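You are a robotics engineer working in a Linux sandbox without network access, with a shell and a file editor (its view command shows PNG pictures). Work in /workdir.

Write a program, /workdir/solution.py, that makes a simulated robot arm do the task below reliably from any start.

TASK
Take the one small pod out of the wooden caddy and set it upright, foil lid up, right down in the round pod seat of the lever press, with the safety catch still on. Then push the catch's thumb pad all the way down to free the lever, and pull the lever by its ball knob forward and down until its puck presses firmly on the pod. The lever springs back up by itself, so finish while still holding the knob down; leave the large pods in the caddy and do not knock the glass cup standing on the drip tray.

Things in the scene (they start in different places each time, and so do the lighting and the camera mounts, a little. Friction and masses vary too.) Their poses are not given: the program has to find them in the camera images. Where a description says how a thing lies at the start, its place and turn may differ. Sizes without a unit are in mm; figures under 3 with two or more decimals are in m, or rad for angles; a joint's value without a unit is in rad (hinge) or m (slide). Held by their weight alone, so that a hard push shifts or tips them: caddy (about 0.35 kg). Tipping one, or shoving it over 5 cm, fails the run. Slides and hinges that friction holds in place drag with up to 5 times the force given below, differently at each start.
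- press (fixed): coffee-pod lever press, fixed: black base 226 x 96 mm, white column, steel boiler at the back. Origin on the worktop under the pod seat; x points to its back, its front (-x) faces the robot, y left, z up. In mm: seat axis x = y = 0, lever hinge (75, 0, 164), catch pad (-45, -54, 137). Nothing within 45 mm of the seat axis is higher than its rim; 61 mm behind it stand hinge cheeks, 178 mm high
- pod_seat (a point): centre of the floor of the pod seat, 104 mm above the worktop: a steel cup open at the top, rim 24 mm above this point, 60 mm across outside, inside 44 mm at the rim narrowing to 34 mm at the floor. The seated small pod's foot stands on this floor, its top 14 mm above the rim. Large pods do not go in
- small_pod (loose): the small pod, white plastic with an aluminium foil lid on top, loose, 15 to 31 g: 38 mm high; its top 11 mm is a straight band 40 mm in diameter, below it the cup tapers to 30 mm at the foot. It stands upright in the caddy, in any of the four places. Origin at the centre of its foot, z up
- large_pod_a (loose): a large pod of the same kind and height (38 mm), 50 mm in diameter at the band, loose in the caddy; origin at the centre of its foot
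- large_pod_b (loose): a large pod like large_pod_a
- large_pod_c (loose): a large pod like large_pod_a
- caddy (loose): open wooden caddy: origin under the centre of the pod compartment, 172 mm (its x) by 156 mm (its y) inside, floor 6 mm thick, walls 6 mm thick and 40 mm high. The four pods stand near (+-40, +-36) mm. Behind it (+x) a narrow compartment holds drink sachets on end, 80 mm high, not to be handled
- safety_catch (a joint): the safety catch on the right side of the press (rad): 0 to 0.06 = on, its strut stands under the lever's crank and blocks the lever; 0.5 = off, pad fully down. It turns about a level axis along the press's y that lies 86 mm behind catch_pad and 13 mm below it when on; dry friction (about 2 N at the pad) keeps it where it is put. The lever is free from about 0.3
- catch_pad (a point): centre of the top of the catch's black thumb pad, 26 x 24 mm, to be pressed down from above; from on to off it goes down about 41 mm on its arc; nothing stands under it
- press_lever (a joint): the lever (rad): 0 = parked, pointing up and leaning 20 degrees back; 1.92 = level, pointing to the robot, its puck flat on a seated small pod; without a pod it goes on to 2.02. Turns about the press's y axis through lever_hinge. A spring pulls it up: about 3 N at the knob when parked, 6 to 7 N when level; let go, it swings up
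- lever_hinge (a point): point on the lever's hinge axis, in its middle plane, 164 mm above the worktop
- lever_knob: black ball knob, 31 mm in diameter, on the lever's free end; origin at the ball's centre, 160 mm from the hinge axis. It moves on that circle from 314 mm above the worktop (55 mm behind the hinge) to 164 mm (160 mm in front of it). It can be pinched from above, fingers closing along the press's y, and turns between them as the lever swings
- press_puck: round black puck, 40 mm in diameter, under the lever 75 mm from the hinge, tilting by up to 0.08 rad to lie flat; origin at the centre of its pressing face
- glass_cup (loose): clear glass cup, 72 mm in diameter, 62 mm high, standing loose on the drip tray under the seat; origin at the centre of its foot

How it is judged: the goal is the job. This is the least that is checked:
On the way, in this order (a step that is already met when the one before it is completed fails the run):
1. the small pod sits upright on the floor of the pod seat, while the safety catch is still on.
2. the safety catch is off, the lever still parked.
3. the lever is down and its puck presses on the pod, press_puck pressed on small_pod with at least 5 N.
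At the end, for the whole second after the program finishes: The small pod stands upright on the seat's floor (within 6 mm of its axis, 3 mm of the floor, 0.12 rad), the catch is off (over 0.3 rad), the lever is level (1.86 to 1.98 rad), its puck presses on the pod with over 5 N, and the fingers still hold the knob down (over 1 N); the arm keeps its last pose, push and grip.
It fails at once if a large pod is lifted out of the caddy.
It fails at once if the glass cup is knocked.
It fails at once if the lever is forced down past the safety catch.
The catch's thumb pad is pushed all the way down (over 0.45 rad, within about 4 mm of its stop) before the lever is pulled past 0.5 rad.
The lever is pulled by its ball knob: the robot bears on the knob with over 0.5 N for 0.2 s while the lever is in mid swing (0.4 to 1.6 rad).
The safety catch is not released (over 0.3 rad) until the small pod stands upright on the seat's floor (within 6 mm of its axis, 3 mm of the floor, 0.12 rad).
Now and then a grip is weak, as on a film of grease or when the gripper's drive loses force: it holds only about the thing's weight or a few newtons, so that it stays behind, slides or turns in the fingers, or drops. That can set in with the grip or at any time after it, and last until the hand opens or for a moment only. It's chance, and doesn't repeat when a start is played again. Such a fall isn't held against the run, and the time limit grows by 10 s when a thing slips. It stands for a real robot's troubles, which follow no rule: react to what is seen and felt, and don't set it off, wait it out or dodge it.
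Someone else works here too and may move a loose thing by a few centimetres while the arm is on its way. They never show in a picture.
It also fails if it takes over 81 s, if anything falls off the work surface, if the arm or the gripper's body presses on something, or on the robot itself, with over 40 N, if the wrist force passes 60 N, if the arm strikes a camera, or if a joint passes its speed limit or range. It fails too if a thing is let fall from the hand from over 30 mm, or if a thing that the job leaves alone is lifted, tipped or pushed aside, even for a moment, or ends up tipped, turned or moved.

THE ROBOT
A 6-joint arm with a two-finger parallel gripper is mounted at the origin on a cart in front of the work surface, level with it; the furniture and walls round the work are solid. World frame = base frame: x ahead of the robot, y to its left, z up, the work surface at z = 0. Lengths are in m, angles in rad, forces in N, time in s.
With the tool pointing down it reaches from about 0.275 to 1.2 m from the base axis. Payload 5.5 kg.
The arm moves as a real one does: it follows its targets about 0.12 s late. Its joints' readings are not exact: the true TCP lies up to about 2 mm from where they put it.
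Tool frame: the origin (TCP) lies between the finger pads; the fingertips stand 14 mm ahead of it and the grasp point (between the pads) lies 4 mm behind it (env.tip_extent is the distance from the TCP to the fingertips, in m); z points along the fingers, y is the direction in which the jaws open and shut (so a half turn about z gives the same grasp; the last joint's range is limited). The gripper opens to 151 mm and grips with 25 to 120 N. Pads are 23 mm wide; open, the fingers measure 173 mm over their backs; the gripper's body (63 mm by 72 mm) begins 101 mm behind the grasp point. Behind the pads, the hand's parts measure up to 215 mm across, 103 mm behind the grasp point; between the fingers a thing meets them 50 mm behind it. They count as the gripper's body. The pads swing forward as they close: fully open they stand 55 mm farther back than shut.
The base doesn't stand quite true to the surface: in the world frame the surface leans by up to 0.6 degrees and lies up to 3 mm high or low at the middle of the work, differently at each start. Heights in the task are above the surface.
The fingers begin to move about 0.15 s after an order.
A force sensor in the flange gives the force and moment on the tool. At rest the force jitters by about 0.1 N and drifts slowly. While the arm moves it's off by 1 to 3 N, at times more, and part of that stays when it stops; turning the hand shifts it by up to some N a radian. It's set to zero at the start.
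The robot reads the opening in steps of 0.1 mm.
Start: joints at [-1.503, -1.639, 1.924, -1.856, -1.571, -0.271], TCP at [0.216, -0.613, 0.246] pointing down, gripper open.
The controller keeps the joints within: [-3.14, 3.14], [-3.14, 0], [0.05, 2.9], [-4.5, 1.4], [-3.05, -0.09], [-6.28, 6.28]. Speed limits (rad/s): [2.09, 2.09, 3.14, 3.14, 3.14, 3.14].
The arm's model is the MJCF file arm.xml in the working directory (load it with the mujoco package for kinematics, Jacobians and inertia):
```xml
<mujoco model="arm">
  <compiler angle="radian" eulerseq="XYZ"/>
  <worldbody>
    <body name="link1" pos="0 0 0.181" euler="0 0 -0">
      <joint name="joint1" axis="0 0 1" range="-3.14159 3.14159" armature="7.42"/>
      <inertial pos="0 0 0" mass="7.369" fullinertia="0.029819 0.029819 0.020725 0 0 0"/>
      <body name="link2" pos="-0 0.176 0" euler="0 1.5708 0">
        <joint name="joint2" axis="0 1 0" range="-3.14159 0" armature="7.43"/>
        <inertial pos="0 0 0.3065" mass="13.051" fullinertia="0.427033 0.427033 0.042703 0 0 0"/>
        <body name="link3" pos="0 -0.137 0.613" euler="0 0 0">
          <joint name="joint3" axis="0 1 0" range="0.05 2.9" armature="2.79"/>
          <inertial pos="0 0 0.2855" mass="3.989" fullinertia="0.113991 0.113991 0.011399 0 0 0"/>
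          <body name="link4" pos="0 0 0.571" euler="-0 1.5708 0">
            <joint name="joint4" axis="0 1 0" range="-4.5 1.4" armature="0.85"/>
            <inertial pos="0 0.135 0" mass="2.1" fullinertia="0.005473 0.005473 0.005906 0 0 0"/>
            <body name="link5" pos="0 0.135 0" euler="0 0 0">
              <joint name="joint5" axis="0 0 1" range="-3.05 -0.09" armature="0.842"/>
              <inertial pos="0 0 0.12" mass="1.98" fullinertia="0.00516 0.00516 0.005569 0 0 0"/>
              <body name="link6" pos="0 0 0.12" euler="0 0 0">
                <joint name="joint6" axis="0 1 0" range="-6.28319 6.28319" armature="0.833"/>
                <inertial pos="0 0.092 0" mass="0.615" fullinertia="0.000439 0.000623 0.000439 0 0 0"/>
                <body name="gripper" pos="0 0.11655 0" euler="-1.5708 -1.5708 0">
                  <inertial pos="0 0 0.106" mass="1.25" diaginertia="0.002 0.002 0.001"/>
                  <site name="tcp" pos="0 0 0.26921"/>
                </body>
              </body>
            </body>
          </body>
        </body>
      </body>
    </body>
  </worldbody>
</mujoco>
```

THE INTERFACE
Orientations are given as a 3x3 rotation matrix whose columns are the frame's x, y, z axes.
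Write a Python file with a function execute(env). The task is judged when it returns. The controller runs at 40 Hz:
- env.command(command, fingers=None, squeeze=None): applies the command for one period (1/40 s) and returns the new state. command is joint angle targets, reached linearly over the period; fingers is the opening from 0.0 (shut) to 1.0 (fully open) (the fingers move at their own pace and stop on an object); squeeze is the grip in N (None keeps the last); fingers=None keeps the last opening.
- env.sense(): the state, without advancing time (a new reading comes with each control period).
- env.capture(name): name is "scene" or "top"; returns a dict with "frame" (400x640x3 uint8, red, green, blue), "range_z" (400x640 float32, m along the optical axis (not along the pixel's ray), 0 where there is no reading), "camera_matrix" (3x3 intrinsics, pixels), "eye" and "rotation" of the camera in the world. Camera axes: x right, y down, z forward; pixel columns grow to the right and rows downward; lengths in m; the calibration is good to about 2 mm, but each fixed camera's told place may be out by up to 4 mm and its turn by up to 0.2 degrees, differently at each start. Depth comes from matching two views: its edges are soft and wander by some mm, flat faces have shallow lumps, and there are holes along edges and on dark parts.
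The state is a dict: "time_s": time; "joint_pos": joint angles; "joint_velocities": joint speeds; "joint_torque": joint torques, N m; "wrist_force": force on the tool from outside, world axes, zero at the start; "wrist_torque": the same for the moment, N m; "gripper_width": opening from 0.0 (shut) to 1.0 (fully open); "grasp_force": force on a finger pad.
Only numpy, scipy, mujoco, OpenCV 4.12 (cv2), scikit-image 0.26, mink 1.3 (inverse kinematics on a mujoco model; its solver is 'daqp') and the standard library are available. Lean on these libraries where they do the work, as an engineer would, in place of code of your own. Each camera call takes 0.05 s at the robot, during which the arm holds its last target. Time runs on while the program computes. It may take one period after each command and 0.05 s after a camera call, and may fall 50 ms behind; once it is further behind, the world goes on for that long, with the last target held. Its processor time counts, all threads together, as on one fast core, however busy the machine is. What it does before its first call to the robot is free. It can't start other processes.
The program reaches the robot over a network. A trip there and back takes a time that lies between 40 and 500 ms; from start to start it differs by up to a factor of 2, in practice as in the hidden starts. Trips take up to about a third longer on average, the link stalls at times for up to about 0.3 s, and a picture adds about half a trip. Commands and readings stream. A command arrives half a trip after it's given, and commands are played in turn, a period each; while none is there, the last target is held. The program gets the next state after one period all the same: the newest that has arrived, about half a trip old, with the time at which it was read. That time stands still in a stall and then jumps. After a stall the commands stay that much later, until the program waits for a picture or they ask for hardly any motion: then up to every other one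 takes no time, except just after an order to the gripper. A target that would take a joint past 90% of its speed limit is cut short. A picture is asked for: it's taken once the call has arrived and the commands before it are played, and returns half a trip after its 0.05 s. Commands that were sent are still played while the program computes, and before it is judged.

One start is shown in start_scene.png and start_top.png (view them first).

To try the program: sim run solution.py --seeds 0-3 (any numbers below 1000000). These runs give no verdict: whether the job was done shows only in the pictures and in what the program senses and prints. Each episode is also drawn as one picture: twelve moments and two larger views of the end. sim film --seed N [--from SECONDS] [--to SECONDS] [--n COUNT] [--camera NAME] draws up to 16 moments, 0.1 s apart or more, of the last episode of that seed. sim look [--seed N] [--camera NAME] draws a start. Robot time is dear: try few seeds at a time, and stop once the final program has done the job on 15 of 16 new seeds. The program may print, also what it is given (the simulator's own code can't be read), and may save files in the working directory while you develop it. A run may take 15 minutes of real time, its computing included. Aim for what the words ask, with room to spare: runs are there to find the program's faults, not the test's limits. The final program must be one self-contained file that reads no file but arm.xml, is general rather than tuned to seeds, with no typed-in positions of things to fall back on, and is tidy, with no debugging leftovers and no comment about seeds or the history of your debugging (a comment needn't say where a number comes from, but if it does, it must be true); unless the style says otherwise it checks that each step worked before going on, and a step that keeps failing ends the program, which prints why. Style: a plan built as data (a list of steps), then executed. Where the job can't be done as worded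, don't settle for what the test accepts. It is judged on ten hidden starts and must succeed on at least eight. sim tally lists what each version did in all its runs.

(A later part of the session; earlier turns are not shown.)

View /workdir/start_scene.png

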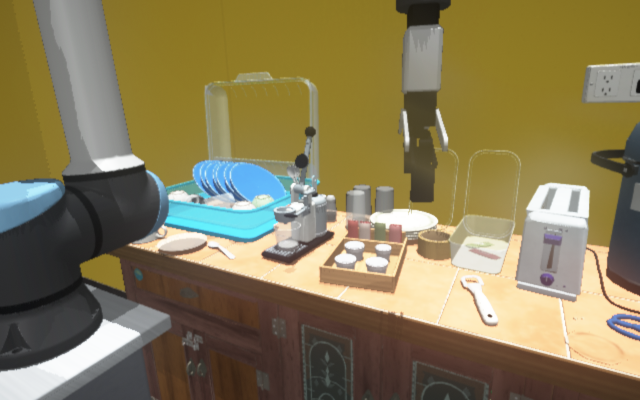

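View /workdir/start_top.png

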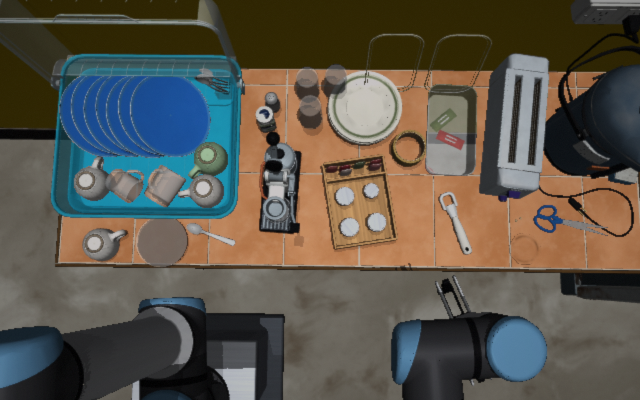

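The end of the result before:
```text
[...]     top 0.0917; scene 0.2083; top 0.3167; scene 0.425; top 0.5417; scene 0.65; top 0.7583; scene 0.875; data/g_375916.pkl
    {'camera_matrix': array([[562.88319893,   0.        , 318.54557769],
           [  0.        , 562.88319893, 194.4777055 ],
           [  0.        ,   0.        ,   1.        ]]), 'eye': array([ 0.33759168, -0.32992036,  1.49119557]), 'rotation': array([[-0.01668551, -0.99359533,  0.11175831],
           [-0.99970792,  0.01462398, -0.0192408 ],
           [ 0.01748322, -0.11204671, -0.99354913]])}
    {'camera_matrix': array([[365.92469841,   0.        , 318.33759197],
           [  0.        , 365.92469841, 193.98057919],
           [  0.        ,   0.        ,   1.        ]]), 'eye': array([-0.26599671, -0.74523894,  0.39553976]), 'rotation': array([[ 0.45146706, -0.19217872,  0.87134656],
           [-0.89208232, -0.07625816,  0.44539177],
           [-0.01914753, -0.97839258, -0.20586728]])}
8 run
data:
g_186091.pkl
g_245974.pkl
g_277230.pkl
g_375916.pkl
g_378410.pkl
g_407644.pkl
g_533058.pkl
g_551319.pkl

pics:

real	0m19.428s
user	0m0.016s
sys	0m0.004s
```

```bash
cd /workdir; i=0; for n in 407644 551319 245974 277230 533058 186091 378410 375916; do mv data/g_$n.pkl data/s$i.pkl; i=$((i+1)); done
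cat > v.py <<'E'
import pickle,cv2,numpy as np
D=[pickle.load(open(f'data/s{i}.pkl','rb')) for i in range(8)]
def mont(ims,c):
    return np.vstack([np.hstack(ims[i:i+c]) for i in range(0,len(ims),c)])
up=lambda a,s:cv2.resize(a,None,fx=s,fy=s,interpolation=cv2.INTER_CUBIC)
if __name__=='__main__':
  cv2.imwrite('a.png',mont([up(d['top'][0]['frame'][80:290,210:450,::-1],2) for d in D],4))
  d=D[0]
  t=d['top'][0]; s=d['scene'][0]
  def dep(z,a,b): 
    c=cv2.applyColorMap(np.clip((z-a)/(b-a)*255,0,255).astype('u1'),cv2.COLORMAP_TURBO); c[z==0]=0; return cv2.resize(c,None,fx=5,fy=5,interpolation=0)
  cv2.imwrite('b.png',mont([up(t['frame'][110:270,235:425,::-1],5),dep(t['range_z'][110:270,235:425],1.3,1.56),up(s['frame'][120:300,240:430,::-1],5),dep(s['range_z'][120:300,240:430],.8,1.25)],2))
  z=np.array([c['range_z'] for c in d['top']]);m=(z>0).all(0);print(np.median(z.std(0)[m]), (z[0]>0).mean(), m.mean())
  f=np.array([c['frame'] for c in d['top']]);print(f.std(0).mean())
E
python v.py
```

View /workdir/a.png

View /workdir/b.png

```text
0.0032454366 0.9281015625 0.8708671875
0.5164785050040438
```

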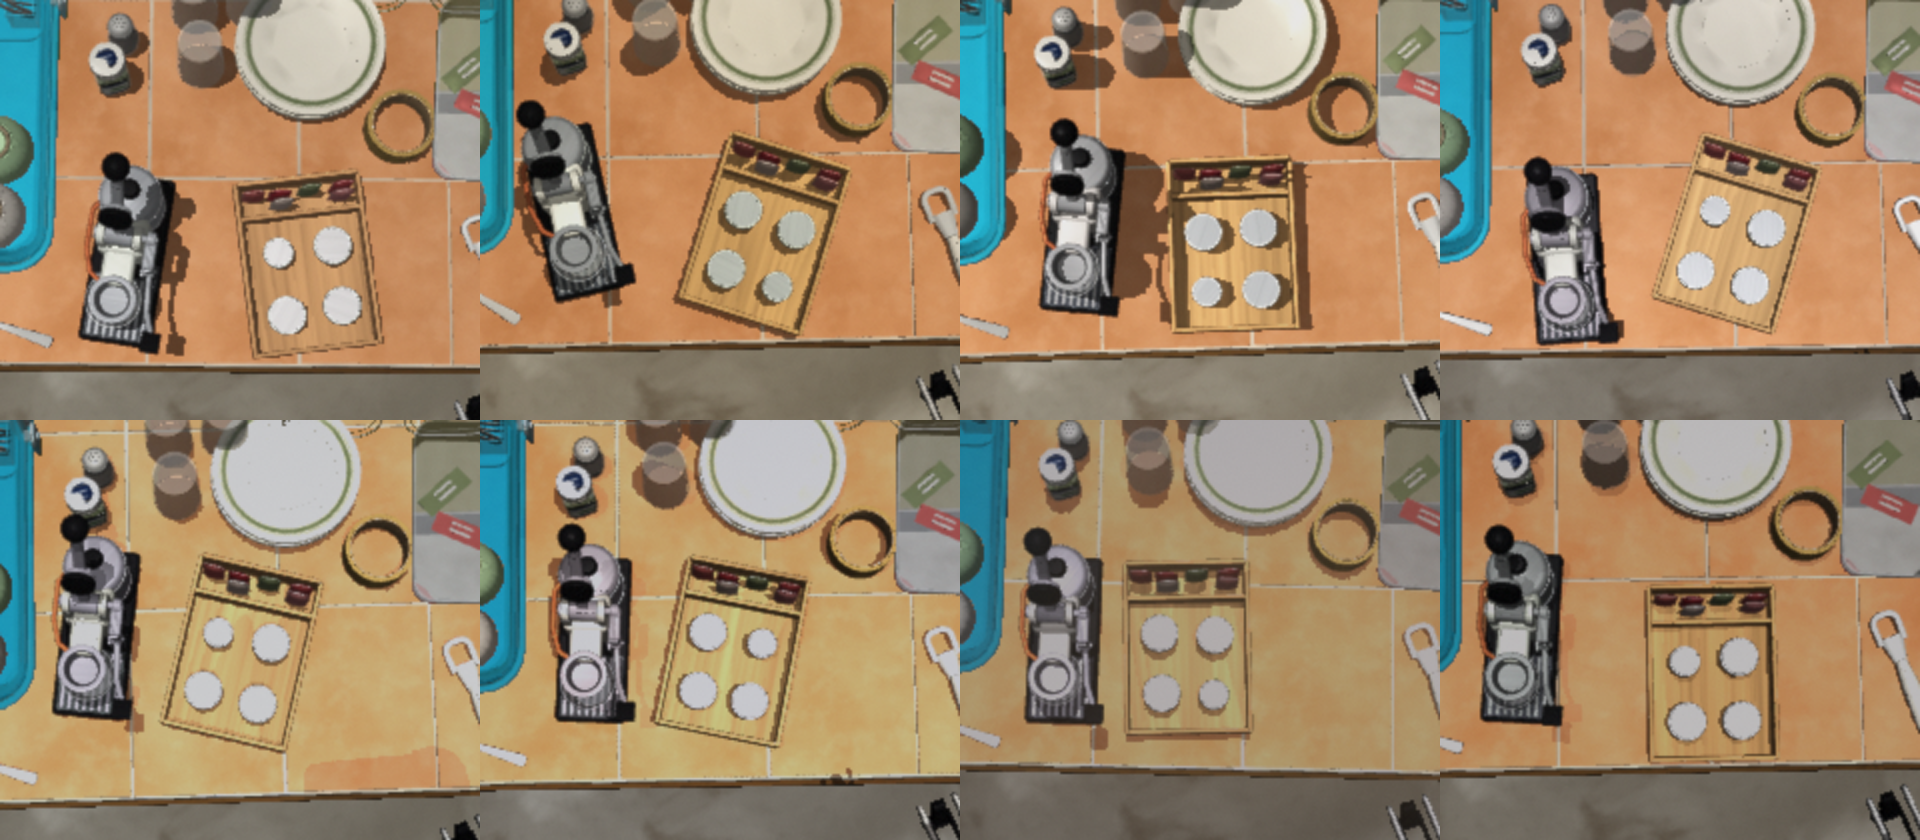

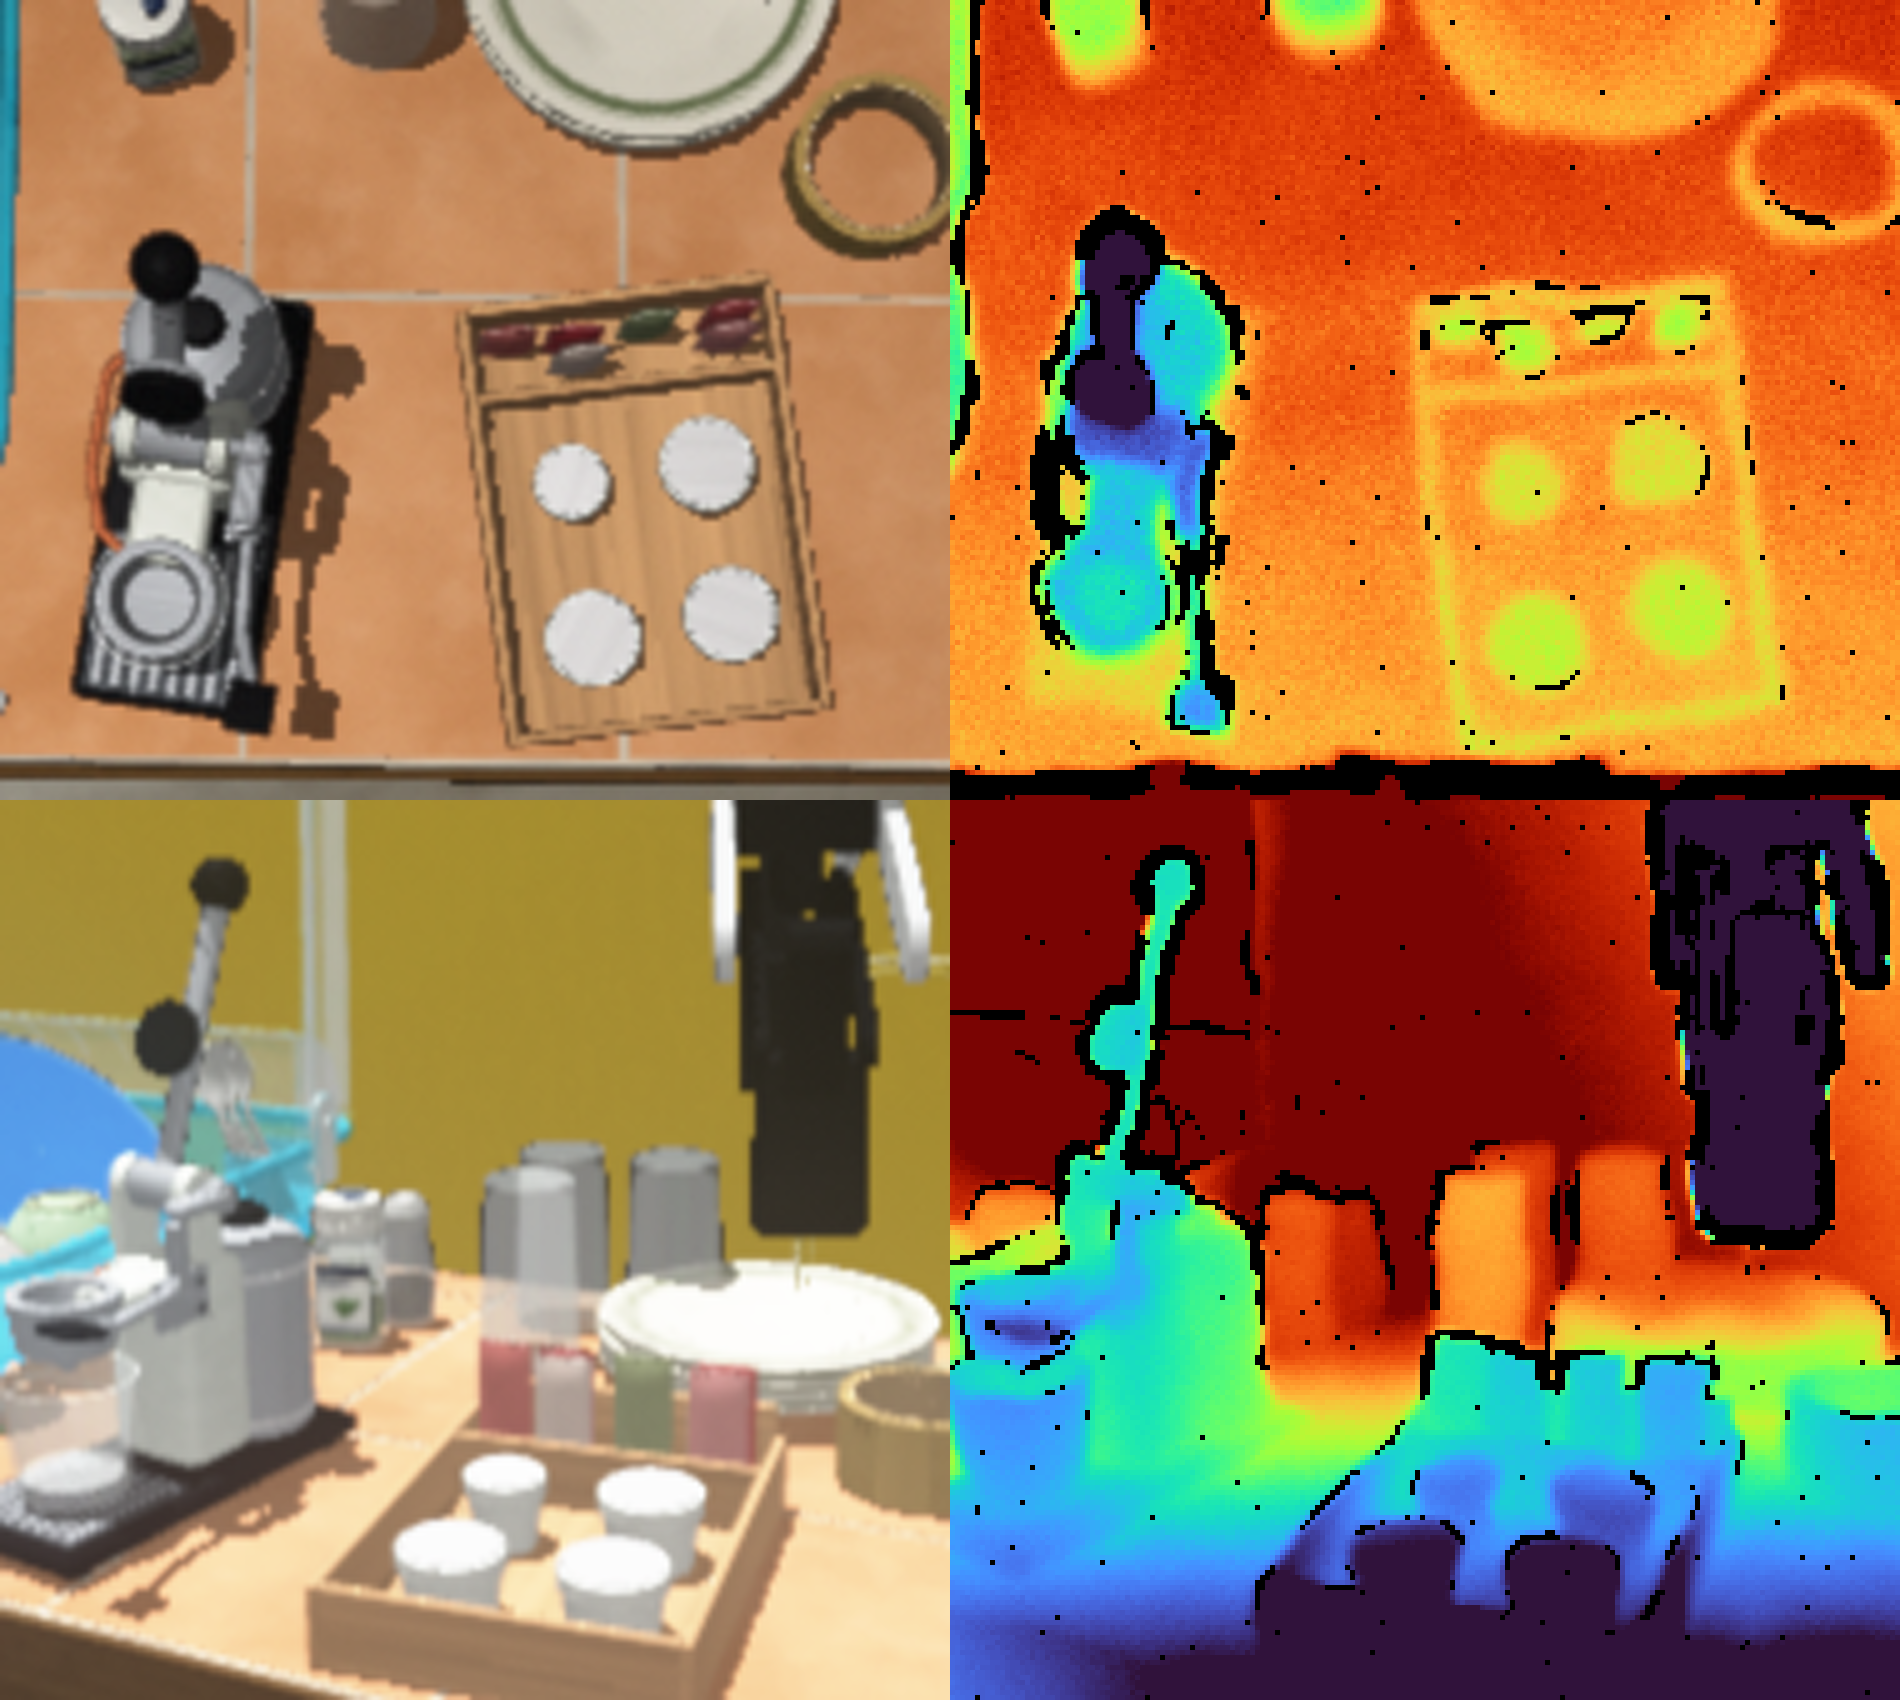

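```bash
cd /workdir; cat > exp1.py <<'E'
import numpy as np, pickle, mujoco, mink, time
from scipy.spatial.transform import Rotation as Rot, Slerp
def down(yaw): return Rot.from_euler('z',yaw).as_matrix()@np.diag([1.,-1,-1])
def execute(env):
    m=mujoco.MjModel.from_xml_path('arm.xml'); c=mink.Configuration(m)
    task=mink.FrameTask('tcp','site',1.,1.)
    c.update(env.sense()['joint_pos'])
    def pose():
        T=c.get_transform_frame_to_world('tcp','site'); return T.translation(),T.rotation().as_matrix()
    print(pose()); log=[]
    def go(p,R,T,f=None):
        p0,R0=pose(); sl=Slerp([0,1],Rot.from_matrix([R0,R])); n=int(T*40)
        for i in range(1,n+16):
            u=min(1,i/n); s=u**3*(10-15*u+6*u*u)
            task.set_target(mink.SE3.from_rotation_and_translation(mink.SO3.from_matrix(sl(min(s,1)).as_matrix()),p0+s*(np.array(p)-p0)))
            for k in range(3): c.integrate_inplace(mink.solve_ik(c,[task],1.,'daqp',damping=1e-8),1.)
            st=env.command(c.q,f); log.append((c.q.copy(),st))
    out=[]
    def snap(): out.append((pose(),env.sense(),env.capture('top'),env.capture('scene'))); print(c.q.round(2),out[-1][1]['gripper_width'],out[-1][1]['grasp_force'],out[-1][1]['wrist_force'].round(2))
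    snap()
    R=pose()[1]; y0=np.arctan2(R[1,0],R[0,0]); print(y0)
    P=[.48,-.42,.17]
    base=0 if abs(y0)<np.pi/2 else np.pi
    go(P,Rot.from_euler('x',.8).as_matrix()@down(y0),2,0.); snap()
    go(P,down(.45+np.pi/2*np.sign(y0)),1.5); snap()
    go(P,down(.45+base),1.5); snap()
    go(P,down(.45+base),.6,.4); snap()
    go(P,down(.45+base),1.2,1.); snap()
    pickle.dump((out,log),open('data/e1.pkl','wb'))
E
sim run exp1.py --seeds 0; cat > v2.py <<'E'
from v import *
out,log=pickle.load(open('data/e1.pkl','rb'))
def proj(c,p):
    q=(np.array(p)-c['eye'])@c['rotation']; q=q@c['camera_matrix'].T; return q[...,:2]/q[...,2:]
ims=[]
for (p,R),s,t,sc in out[1:]:
  for c in ([t,sc] if not ims else [sc]):
    u,v=proj(c,p).astype(int); im=up(c['frame'][v-80:v+25,u-50:u+55,::-1],6).copy()
    for a in(-1,1):
      for b in(-1,1):
        w=(proj(c,p+R@[a*.0115,b*.011,.014])-[u-50,v-80]+.5)*6; cv2.circle(im,tuple(int(x) for x in w),2,(0,0,255),-1)
    ims.append(im)
cv2.imwrite('a.png',mont(ims,3))
for q,s in log[:100:4]: print(round(s['time_s'],3),round(s['gripper_width'],3),s['wrist_force'].round(2),(q-s['joint_pos']).round(4))
E
python v2.py
```

View /workdir/a.png

```text
seed 0: ran (11.57 s)
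  peaks (forces smoothed over 0.04 s; joint_speed as a share of its limit): {'wrist_N': 0.86, 'joint_speed': 0.61}
  printed:
    (array([ 0.21601878, -0.61305753,  0.24600003]), array([[ 3.32370998e-01, -9.43148726e-01, -8.30859452e-06],
           [-9.43148726e-01, -3.32370998e-01,  2.01268636e-05],
           [-2.17441616e-05,  1.14665459e-06, -1.00000000e+00]]))
    [-1.5  -1.64  1.92 -1.86 -1.57 -0.27] 1.0001591511936339 0.0 [0. 0. 0.]
    -1.231979944194542
    [-1.17 -1.21  1.62 -1.23 -1.29 -0.06] 0.0 0.0 [-0.6  -1.97  5.97]
    [-1.   -1.61  2.04 -2.   -1.57  0.13] 0.0 0.0 [-1.45 -0.22 -0.36]
    [-1.   -1.61  2.04 -2.   -1.57 -1.45] 0.0 0.0 [-11.07  -7.92  -0.06]
    [-1.   -1.61  2.04 -2.   -1.57 -1.45] 0.3995225464190982 0.0 [-10.87  -7.78  -0.65]
    [-1.   -1.61  2.04 -2.   -1.57 -1.45] 1.0001591511936339 0.0 [-11.15  -7.78  -0.26]
seed 0 drawn, picture: /workdir/pics/film_9_0.png
1 run
0.258 1.0 [-0.06  0.16  0.07] [ 0.  0.  0.  0.  0. -0.]
0.358 1.0 [ 0.   -0.37  0.07] [ 0.0009  0.0007 -0.0007  0.0018  0.0001  0.0009]
0.458 0.987 [-0.37 -0.3   0.21] [ 0.0045  0.0037 -0.0037  0.0089  0.0006  0.0045]
0.558 0.913 [-1.15  0.09 -0.26] [ 0.0109  0.0091 -0.0091  0.0215  0.0018  0.0108]
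0.658 0.815 [-1.17  0.19  0.55] [ 0.0189  0.0164 -0.0161  0.0374  0.0039  0.0187]
0.758 0.695 [-2.44 -0.79  0.73] [ 0.0275  0.025  -0.0236  0.0543  0.0073  0.0269]
0.858 0.562 [-0.43 -1.68  0.46] [ 0.0354  0.0343 -0.031   0.07    0.0124  0.0341]
0.958 0.455 [-1.82 -0.55  0.57] [ 0.0419  0.0437 -0.0373  0.0828  0.019   0.0393]
1.058 0.348 [-1.23  0.62  1.59] [ 0.0465  0.0525 -0.0421  0.0914  0.0268  0.0416]
1.158 0.242 [-0.58 -0.14  2.39] [ 0.049   0.0599 -0.0449  0.0956  0.0348  0.0409]
1.258 0.136 [-1.06 -0.15  3.02] [ 0.0494  0.0652 -0.0458  0.0954  0.0419  0.0374]
1.358 0.03 [-0.77  1.69  2.28] [ 0.048   0.0678 -0.0448  0.0914  0.0471  0.0318]
1.458 0.0 [-0.04 -1.08  3.06] [ 0.045   0.0674 -0.0421  0.0845  0.0497  0.025 ]
1.558 0.0 [-1.29 -0.1   4.56] [ 0.0407  0.0639 -0.0381  0.0754  0.0493  0.018 ]
1.658 0.0 [ 0.3  -0.59  4.97] [ 0.0354  0.0576 -0.0331  0.0647  0.0459  0.0117]
1.758 0.0 [-0.11 -0.56  3.84] [ 0.0292  0.049  -0.0274  0.053   0.0398  0.0067]
1.858 0.0 [ 0.97 -2.28  5.07] [ 0.0226  0.0386 -0.0213  0.0407  0.0319  0.0032]
1.958 0.0 [ 0.97 -1.98  5.25] [ 0.0159  0.0275 -0.0151  0.0286  0.023   0.0012]
2.058 0.0 [ 0.29 -1.76  5.46] [ 0.0096  0.0168 -0.0093  0.0174  0.0142  0.0003]
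2.158 0.0 [-0.16 -1.34  5.21] [ 0.0045  0.0079 -0.0045  0.0083  0.0068  0.    ]
2.258 0.0 [-0.45 -1.64  6.24] [ 0.0013  0.0023 -0.0014  0.0026  0.0021 -0.    ]
2.358 0.0 [-0.77 -1.62  5.87] [ 0.0002  0.0004 -0.0004  0.0006  0.0005  0.    ]
2.458 0.0 [-0.65 -1.89  5.99] [ 0.      0.     -0.0001  0.0001  0.0001 -0.    ]
2.558 0.0 [-0.78 -1.96  6.22] [ 0.     -0.     -0.      0.0001  0.     -0.    ]
2.925 0.0 [-0.55 -2.02  5.94] [ 0.     -0.0002  0.0001 -0.0002 -0.0001  0.0001]
```

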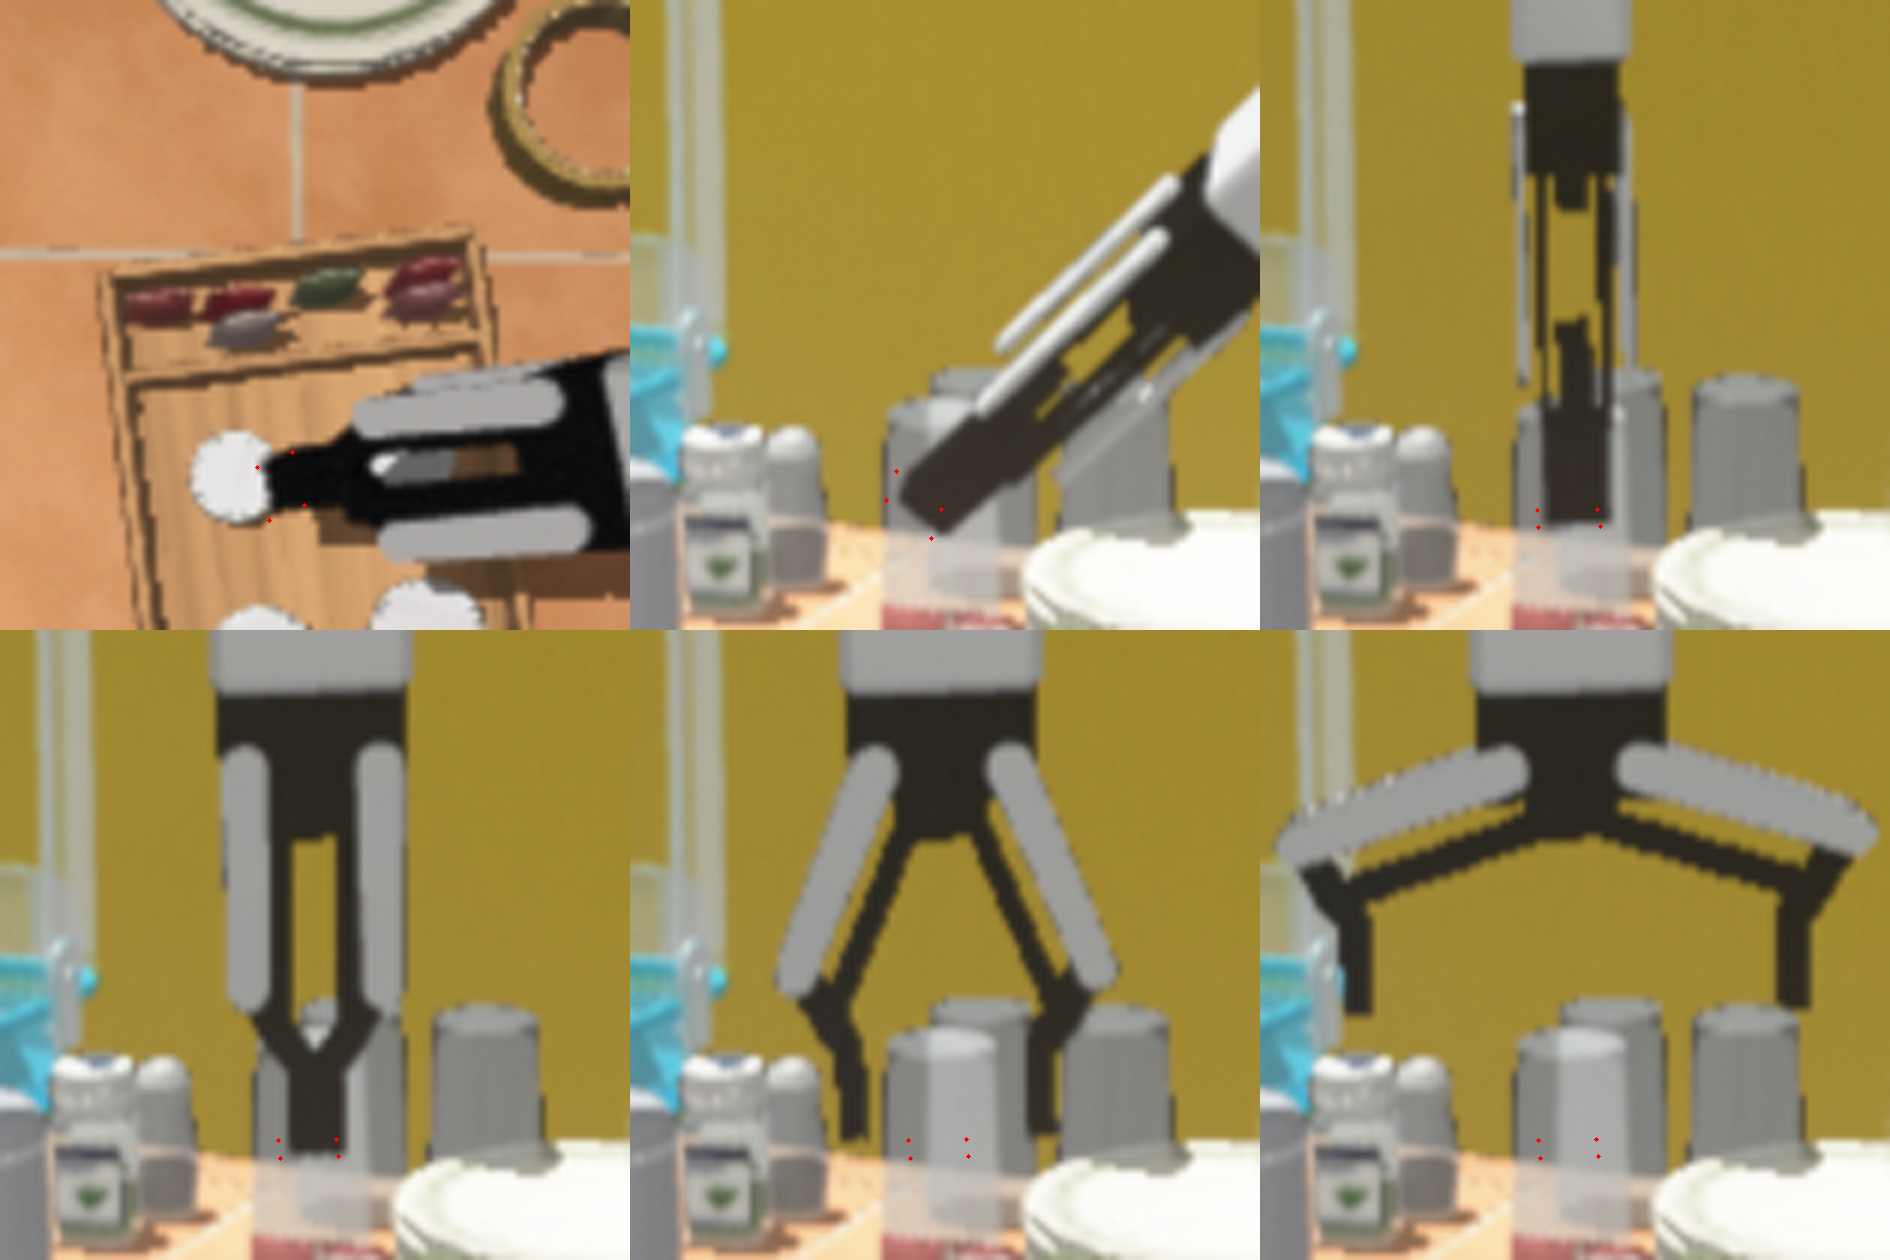

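```bash
cd /workdir; cat > v3.py <<'E'
from v import *
def cloud(cs):
    z=np.array([c['range_z'] for c in cs]); n=(z>0).sum(0); z=np.where(n>0,z.sum(0)/np.maximum(n,1),np.nan); c=cs[0]
    u,v=np.meshgrid(np.arange(640),np.arange(400)); r=np.dstack([u,v,u*0+1])@np.linalg.inv(c['camera_matrix']).T@c['rotation'].T
    return c['eye']+r*z[...,None]
A=[];B=[];C=[]
for d in D:
    P=cloud(d['top']); z=P[...,2]
    m=(z>.3)&(z<.34)&(P[...,0]>.5)&(P[...,0]<.75)&(abs(P[...,1]+.22)<.09); k=np.median(P[m],0); v,u=np.median(np.argwhere(m),0).astype(int); print(k,m.sum())
    A.append(up(d['top'][0]['frame'][v-12:v+103,u-25:u+55,::-1],6))
    c=cv2.applyColorMap(np.clip(np.nan_to_num(z[130:270,280:440])/.06*255,0,255).astype('u1'),cv2.COLORMAP_TURBO);B.append(cv2.resize(c,None,fx=3,fy=3,interpolation=0))
    C.append(up(d['scene'][0]['frame'][110:320,220:460,::-1],2))
cv2.imwrite('a.png',mont(A,4));cv2.imwrite('b.png',mont(B+C,4))
E
python v3.py
```

View /workdir/a.png

View /workdir/b.png

```text
[ 0.55685897 -0.2118839   0.3285647 ] 131
[ 0.5923869  -0.16358704  0.31996395] 114
[ 0.58242432 -0.21479433  0.32248643] 78
[ 0.53593812 -0.20448379  0.32254578] 70
[ 0.63322426 -0.1906328   0.32170898] 82
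[ 0.60429667 -0.20121885  0.32363133] 95
[ 0.58522983 -0.18591942  0.32159524] 75
[ 0.58674457 -0.19004282  0.32353102] 97
```

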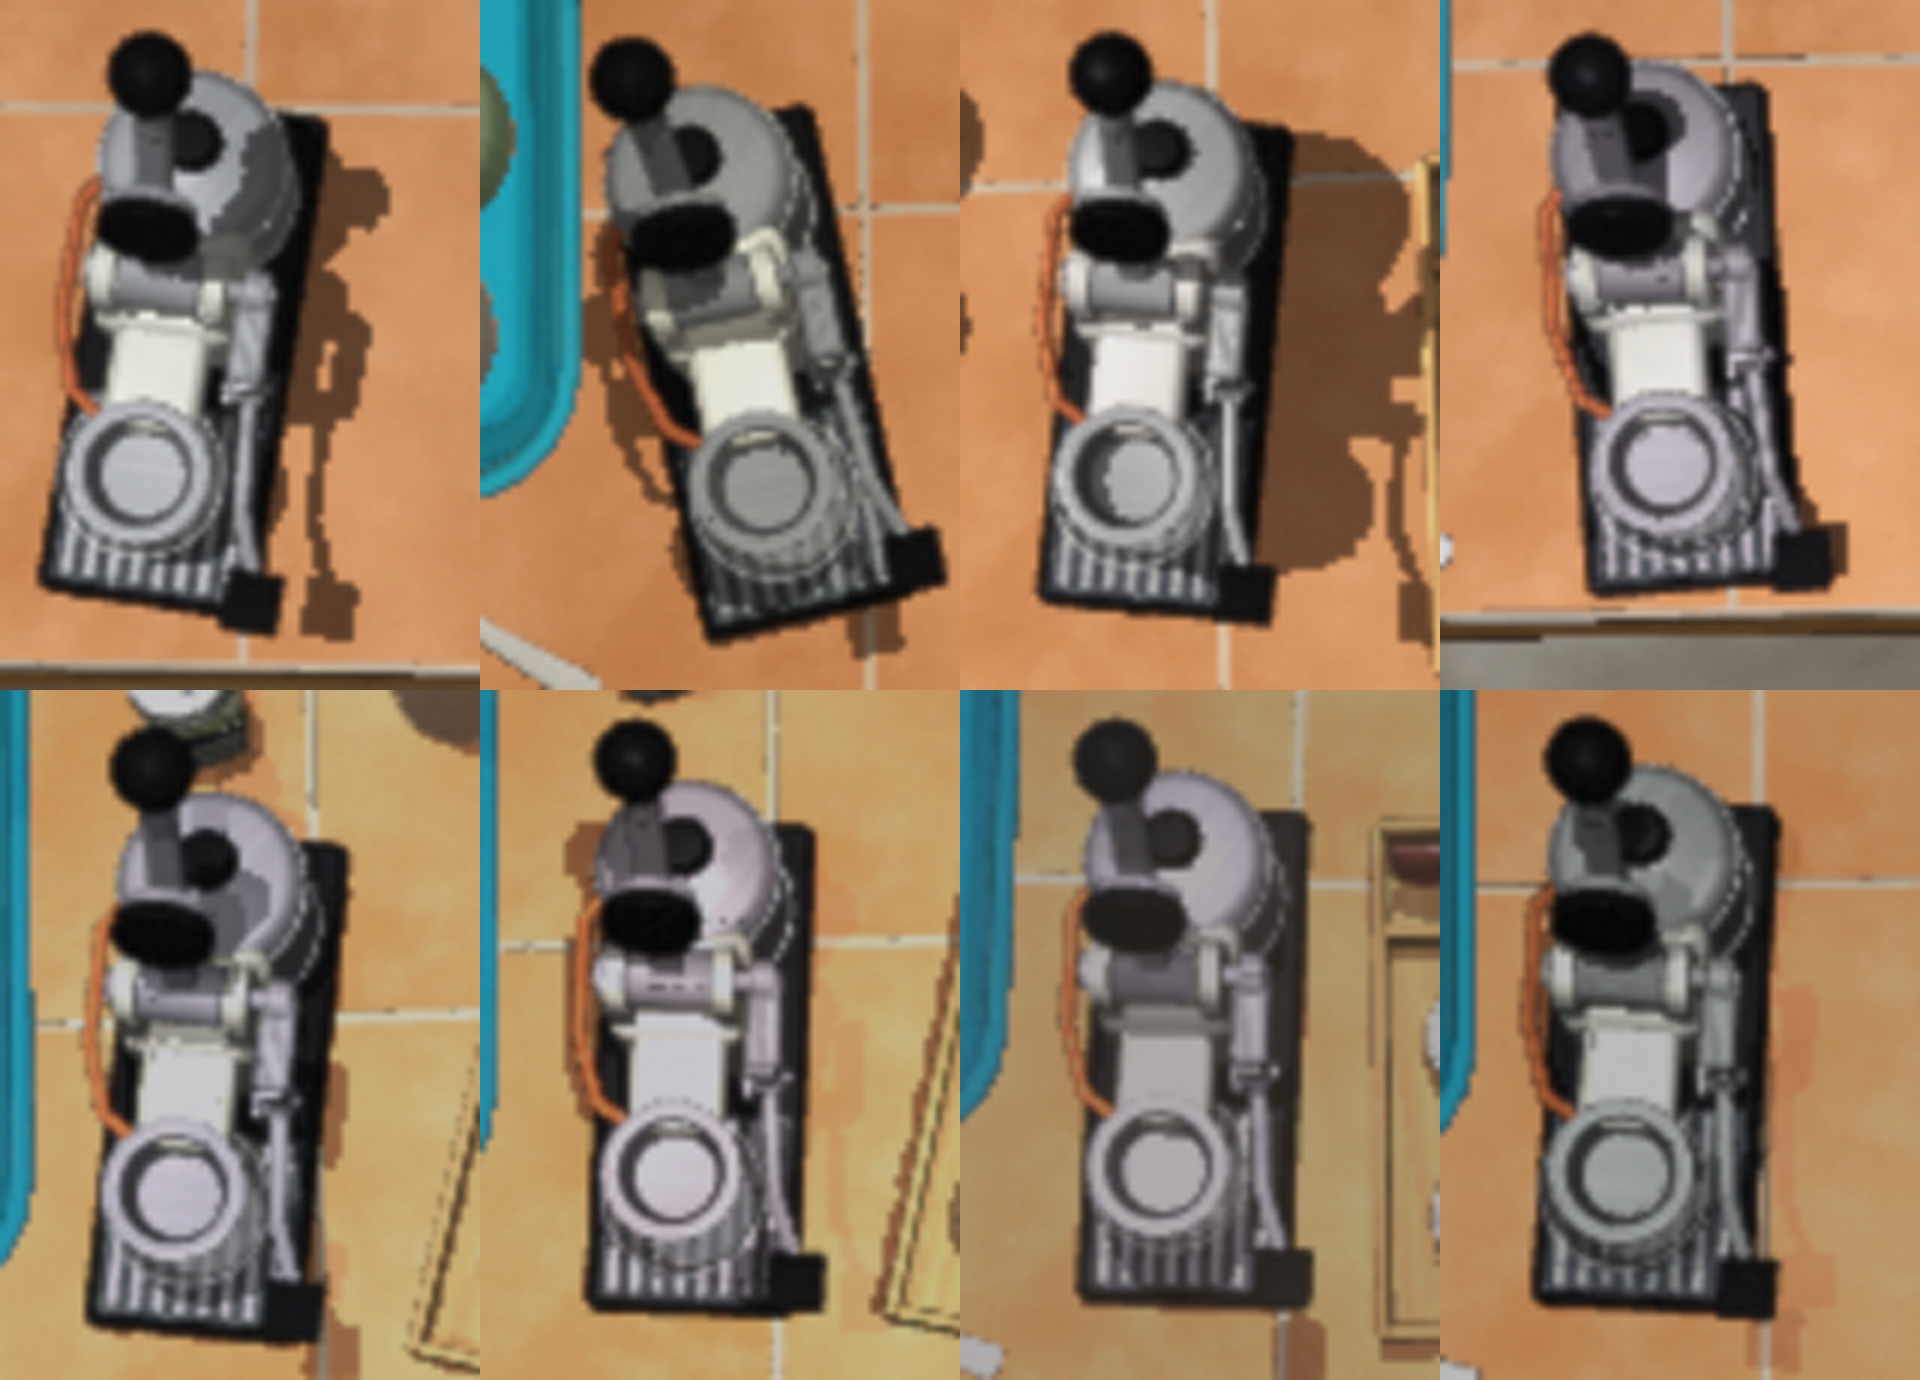

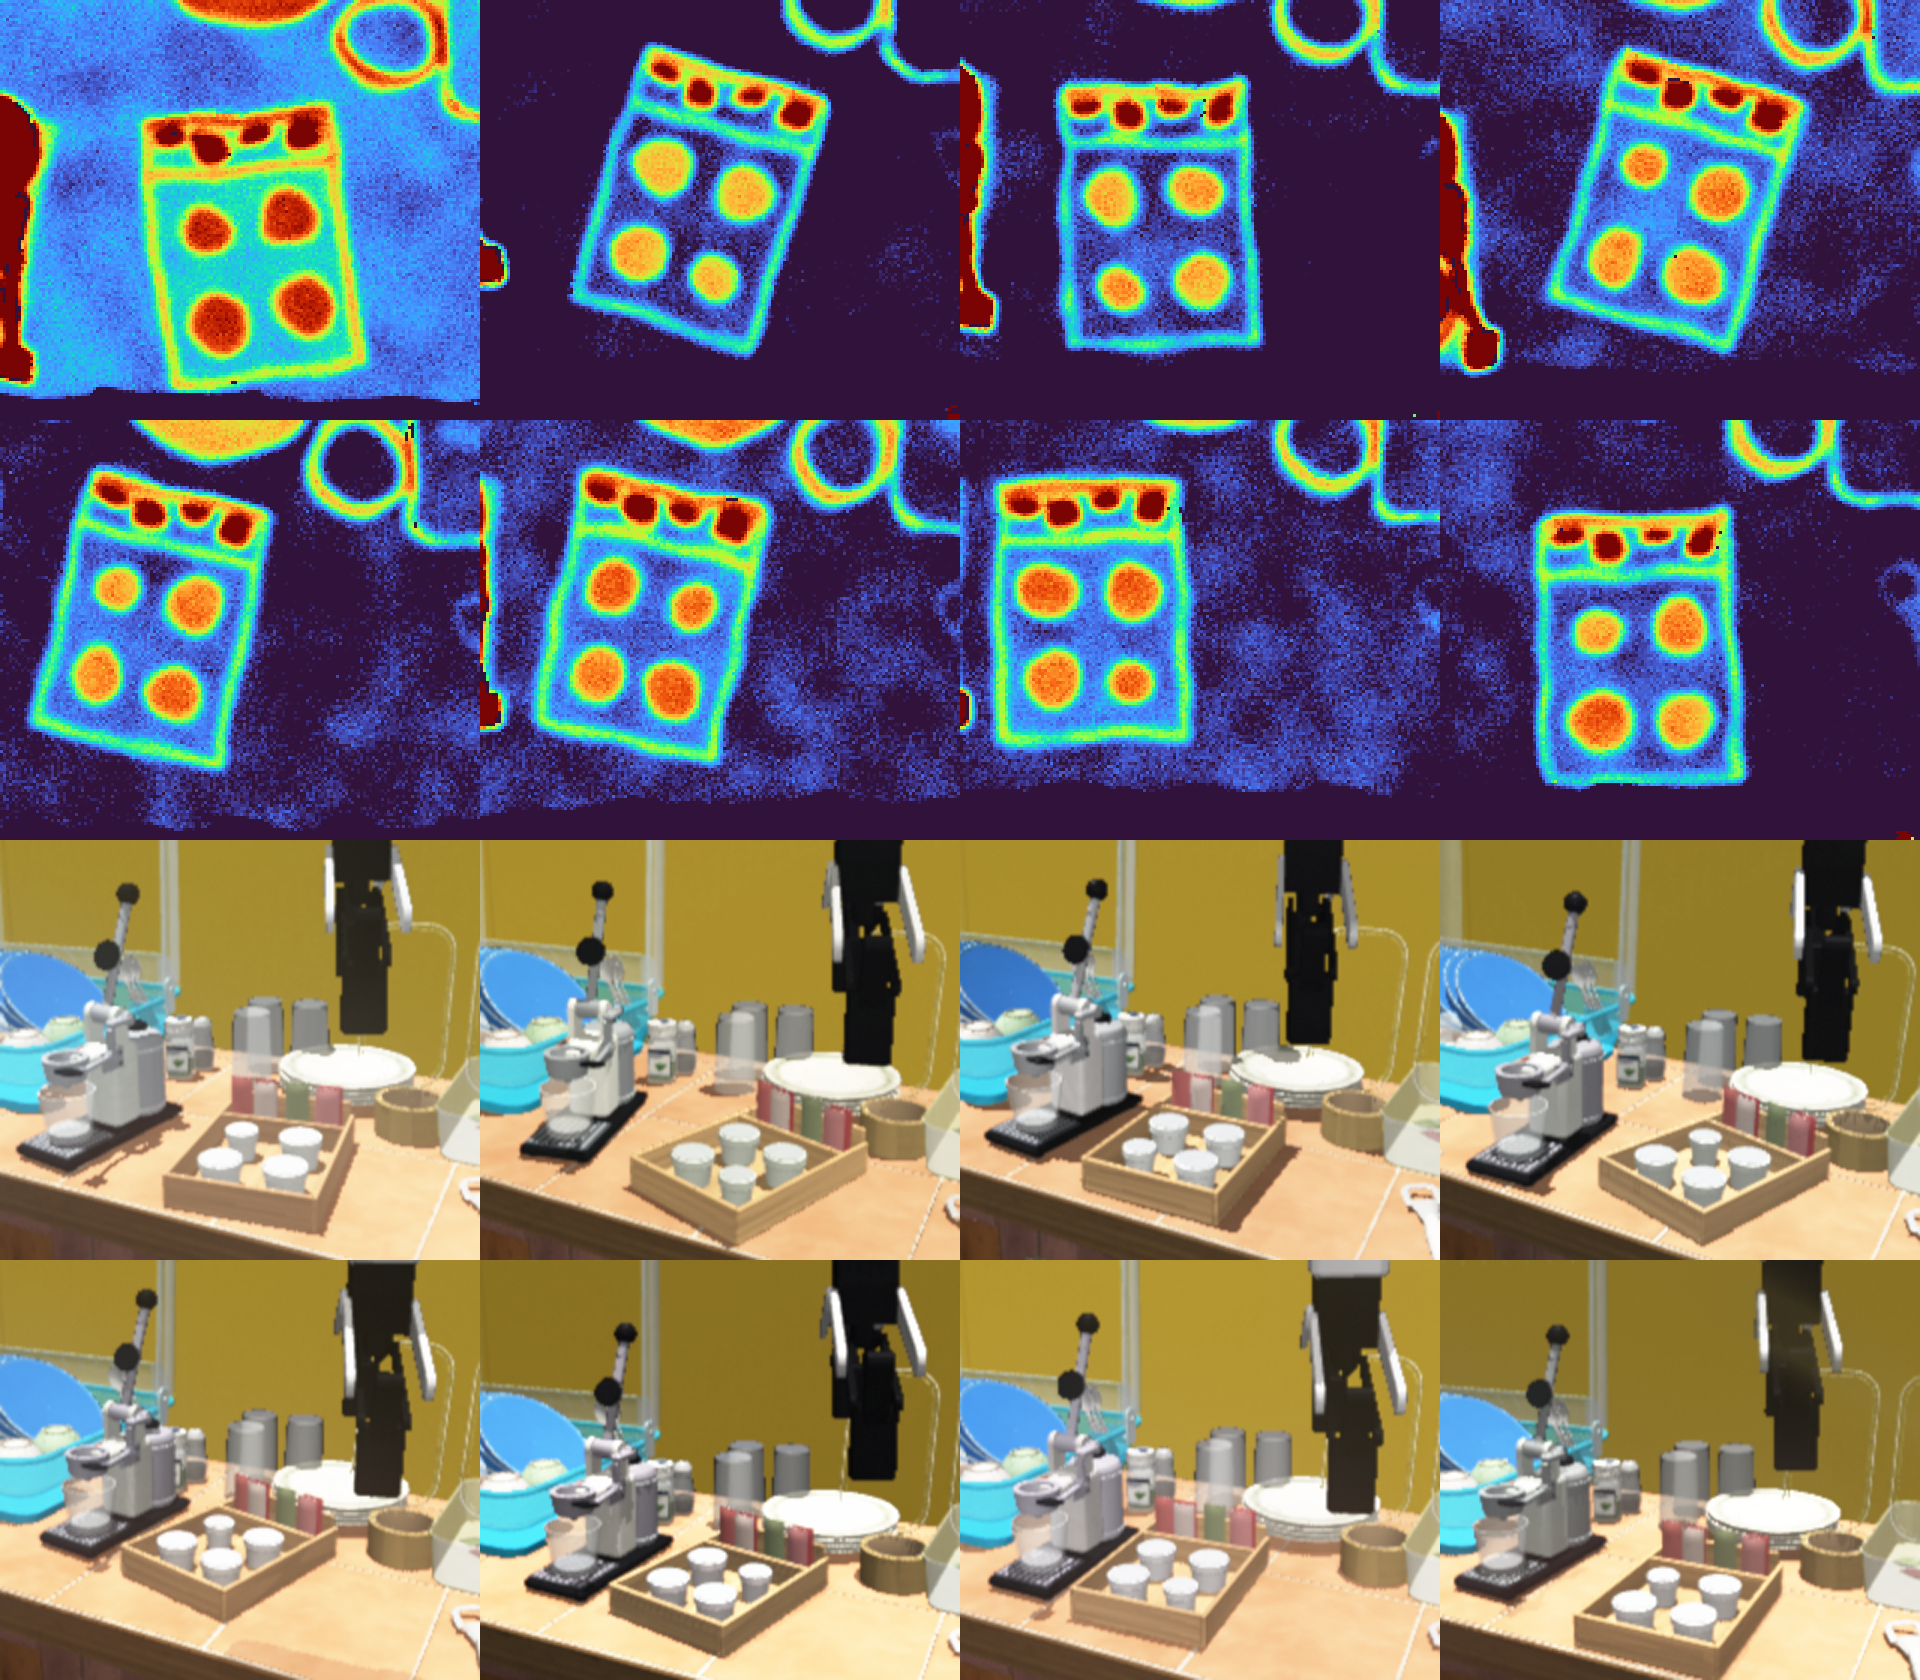

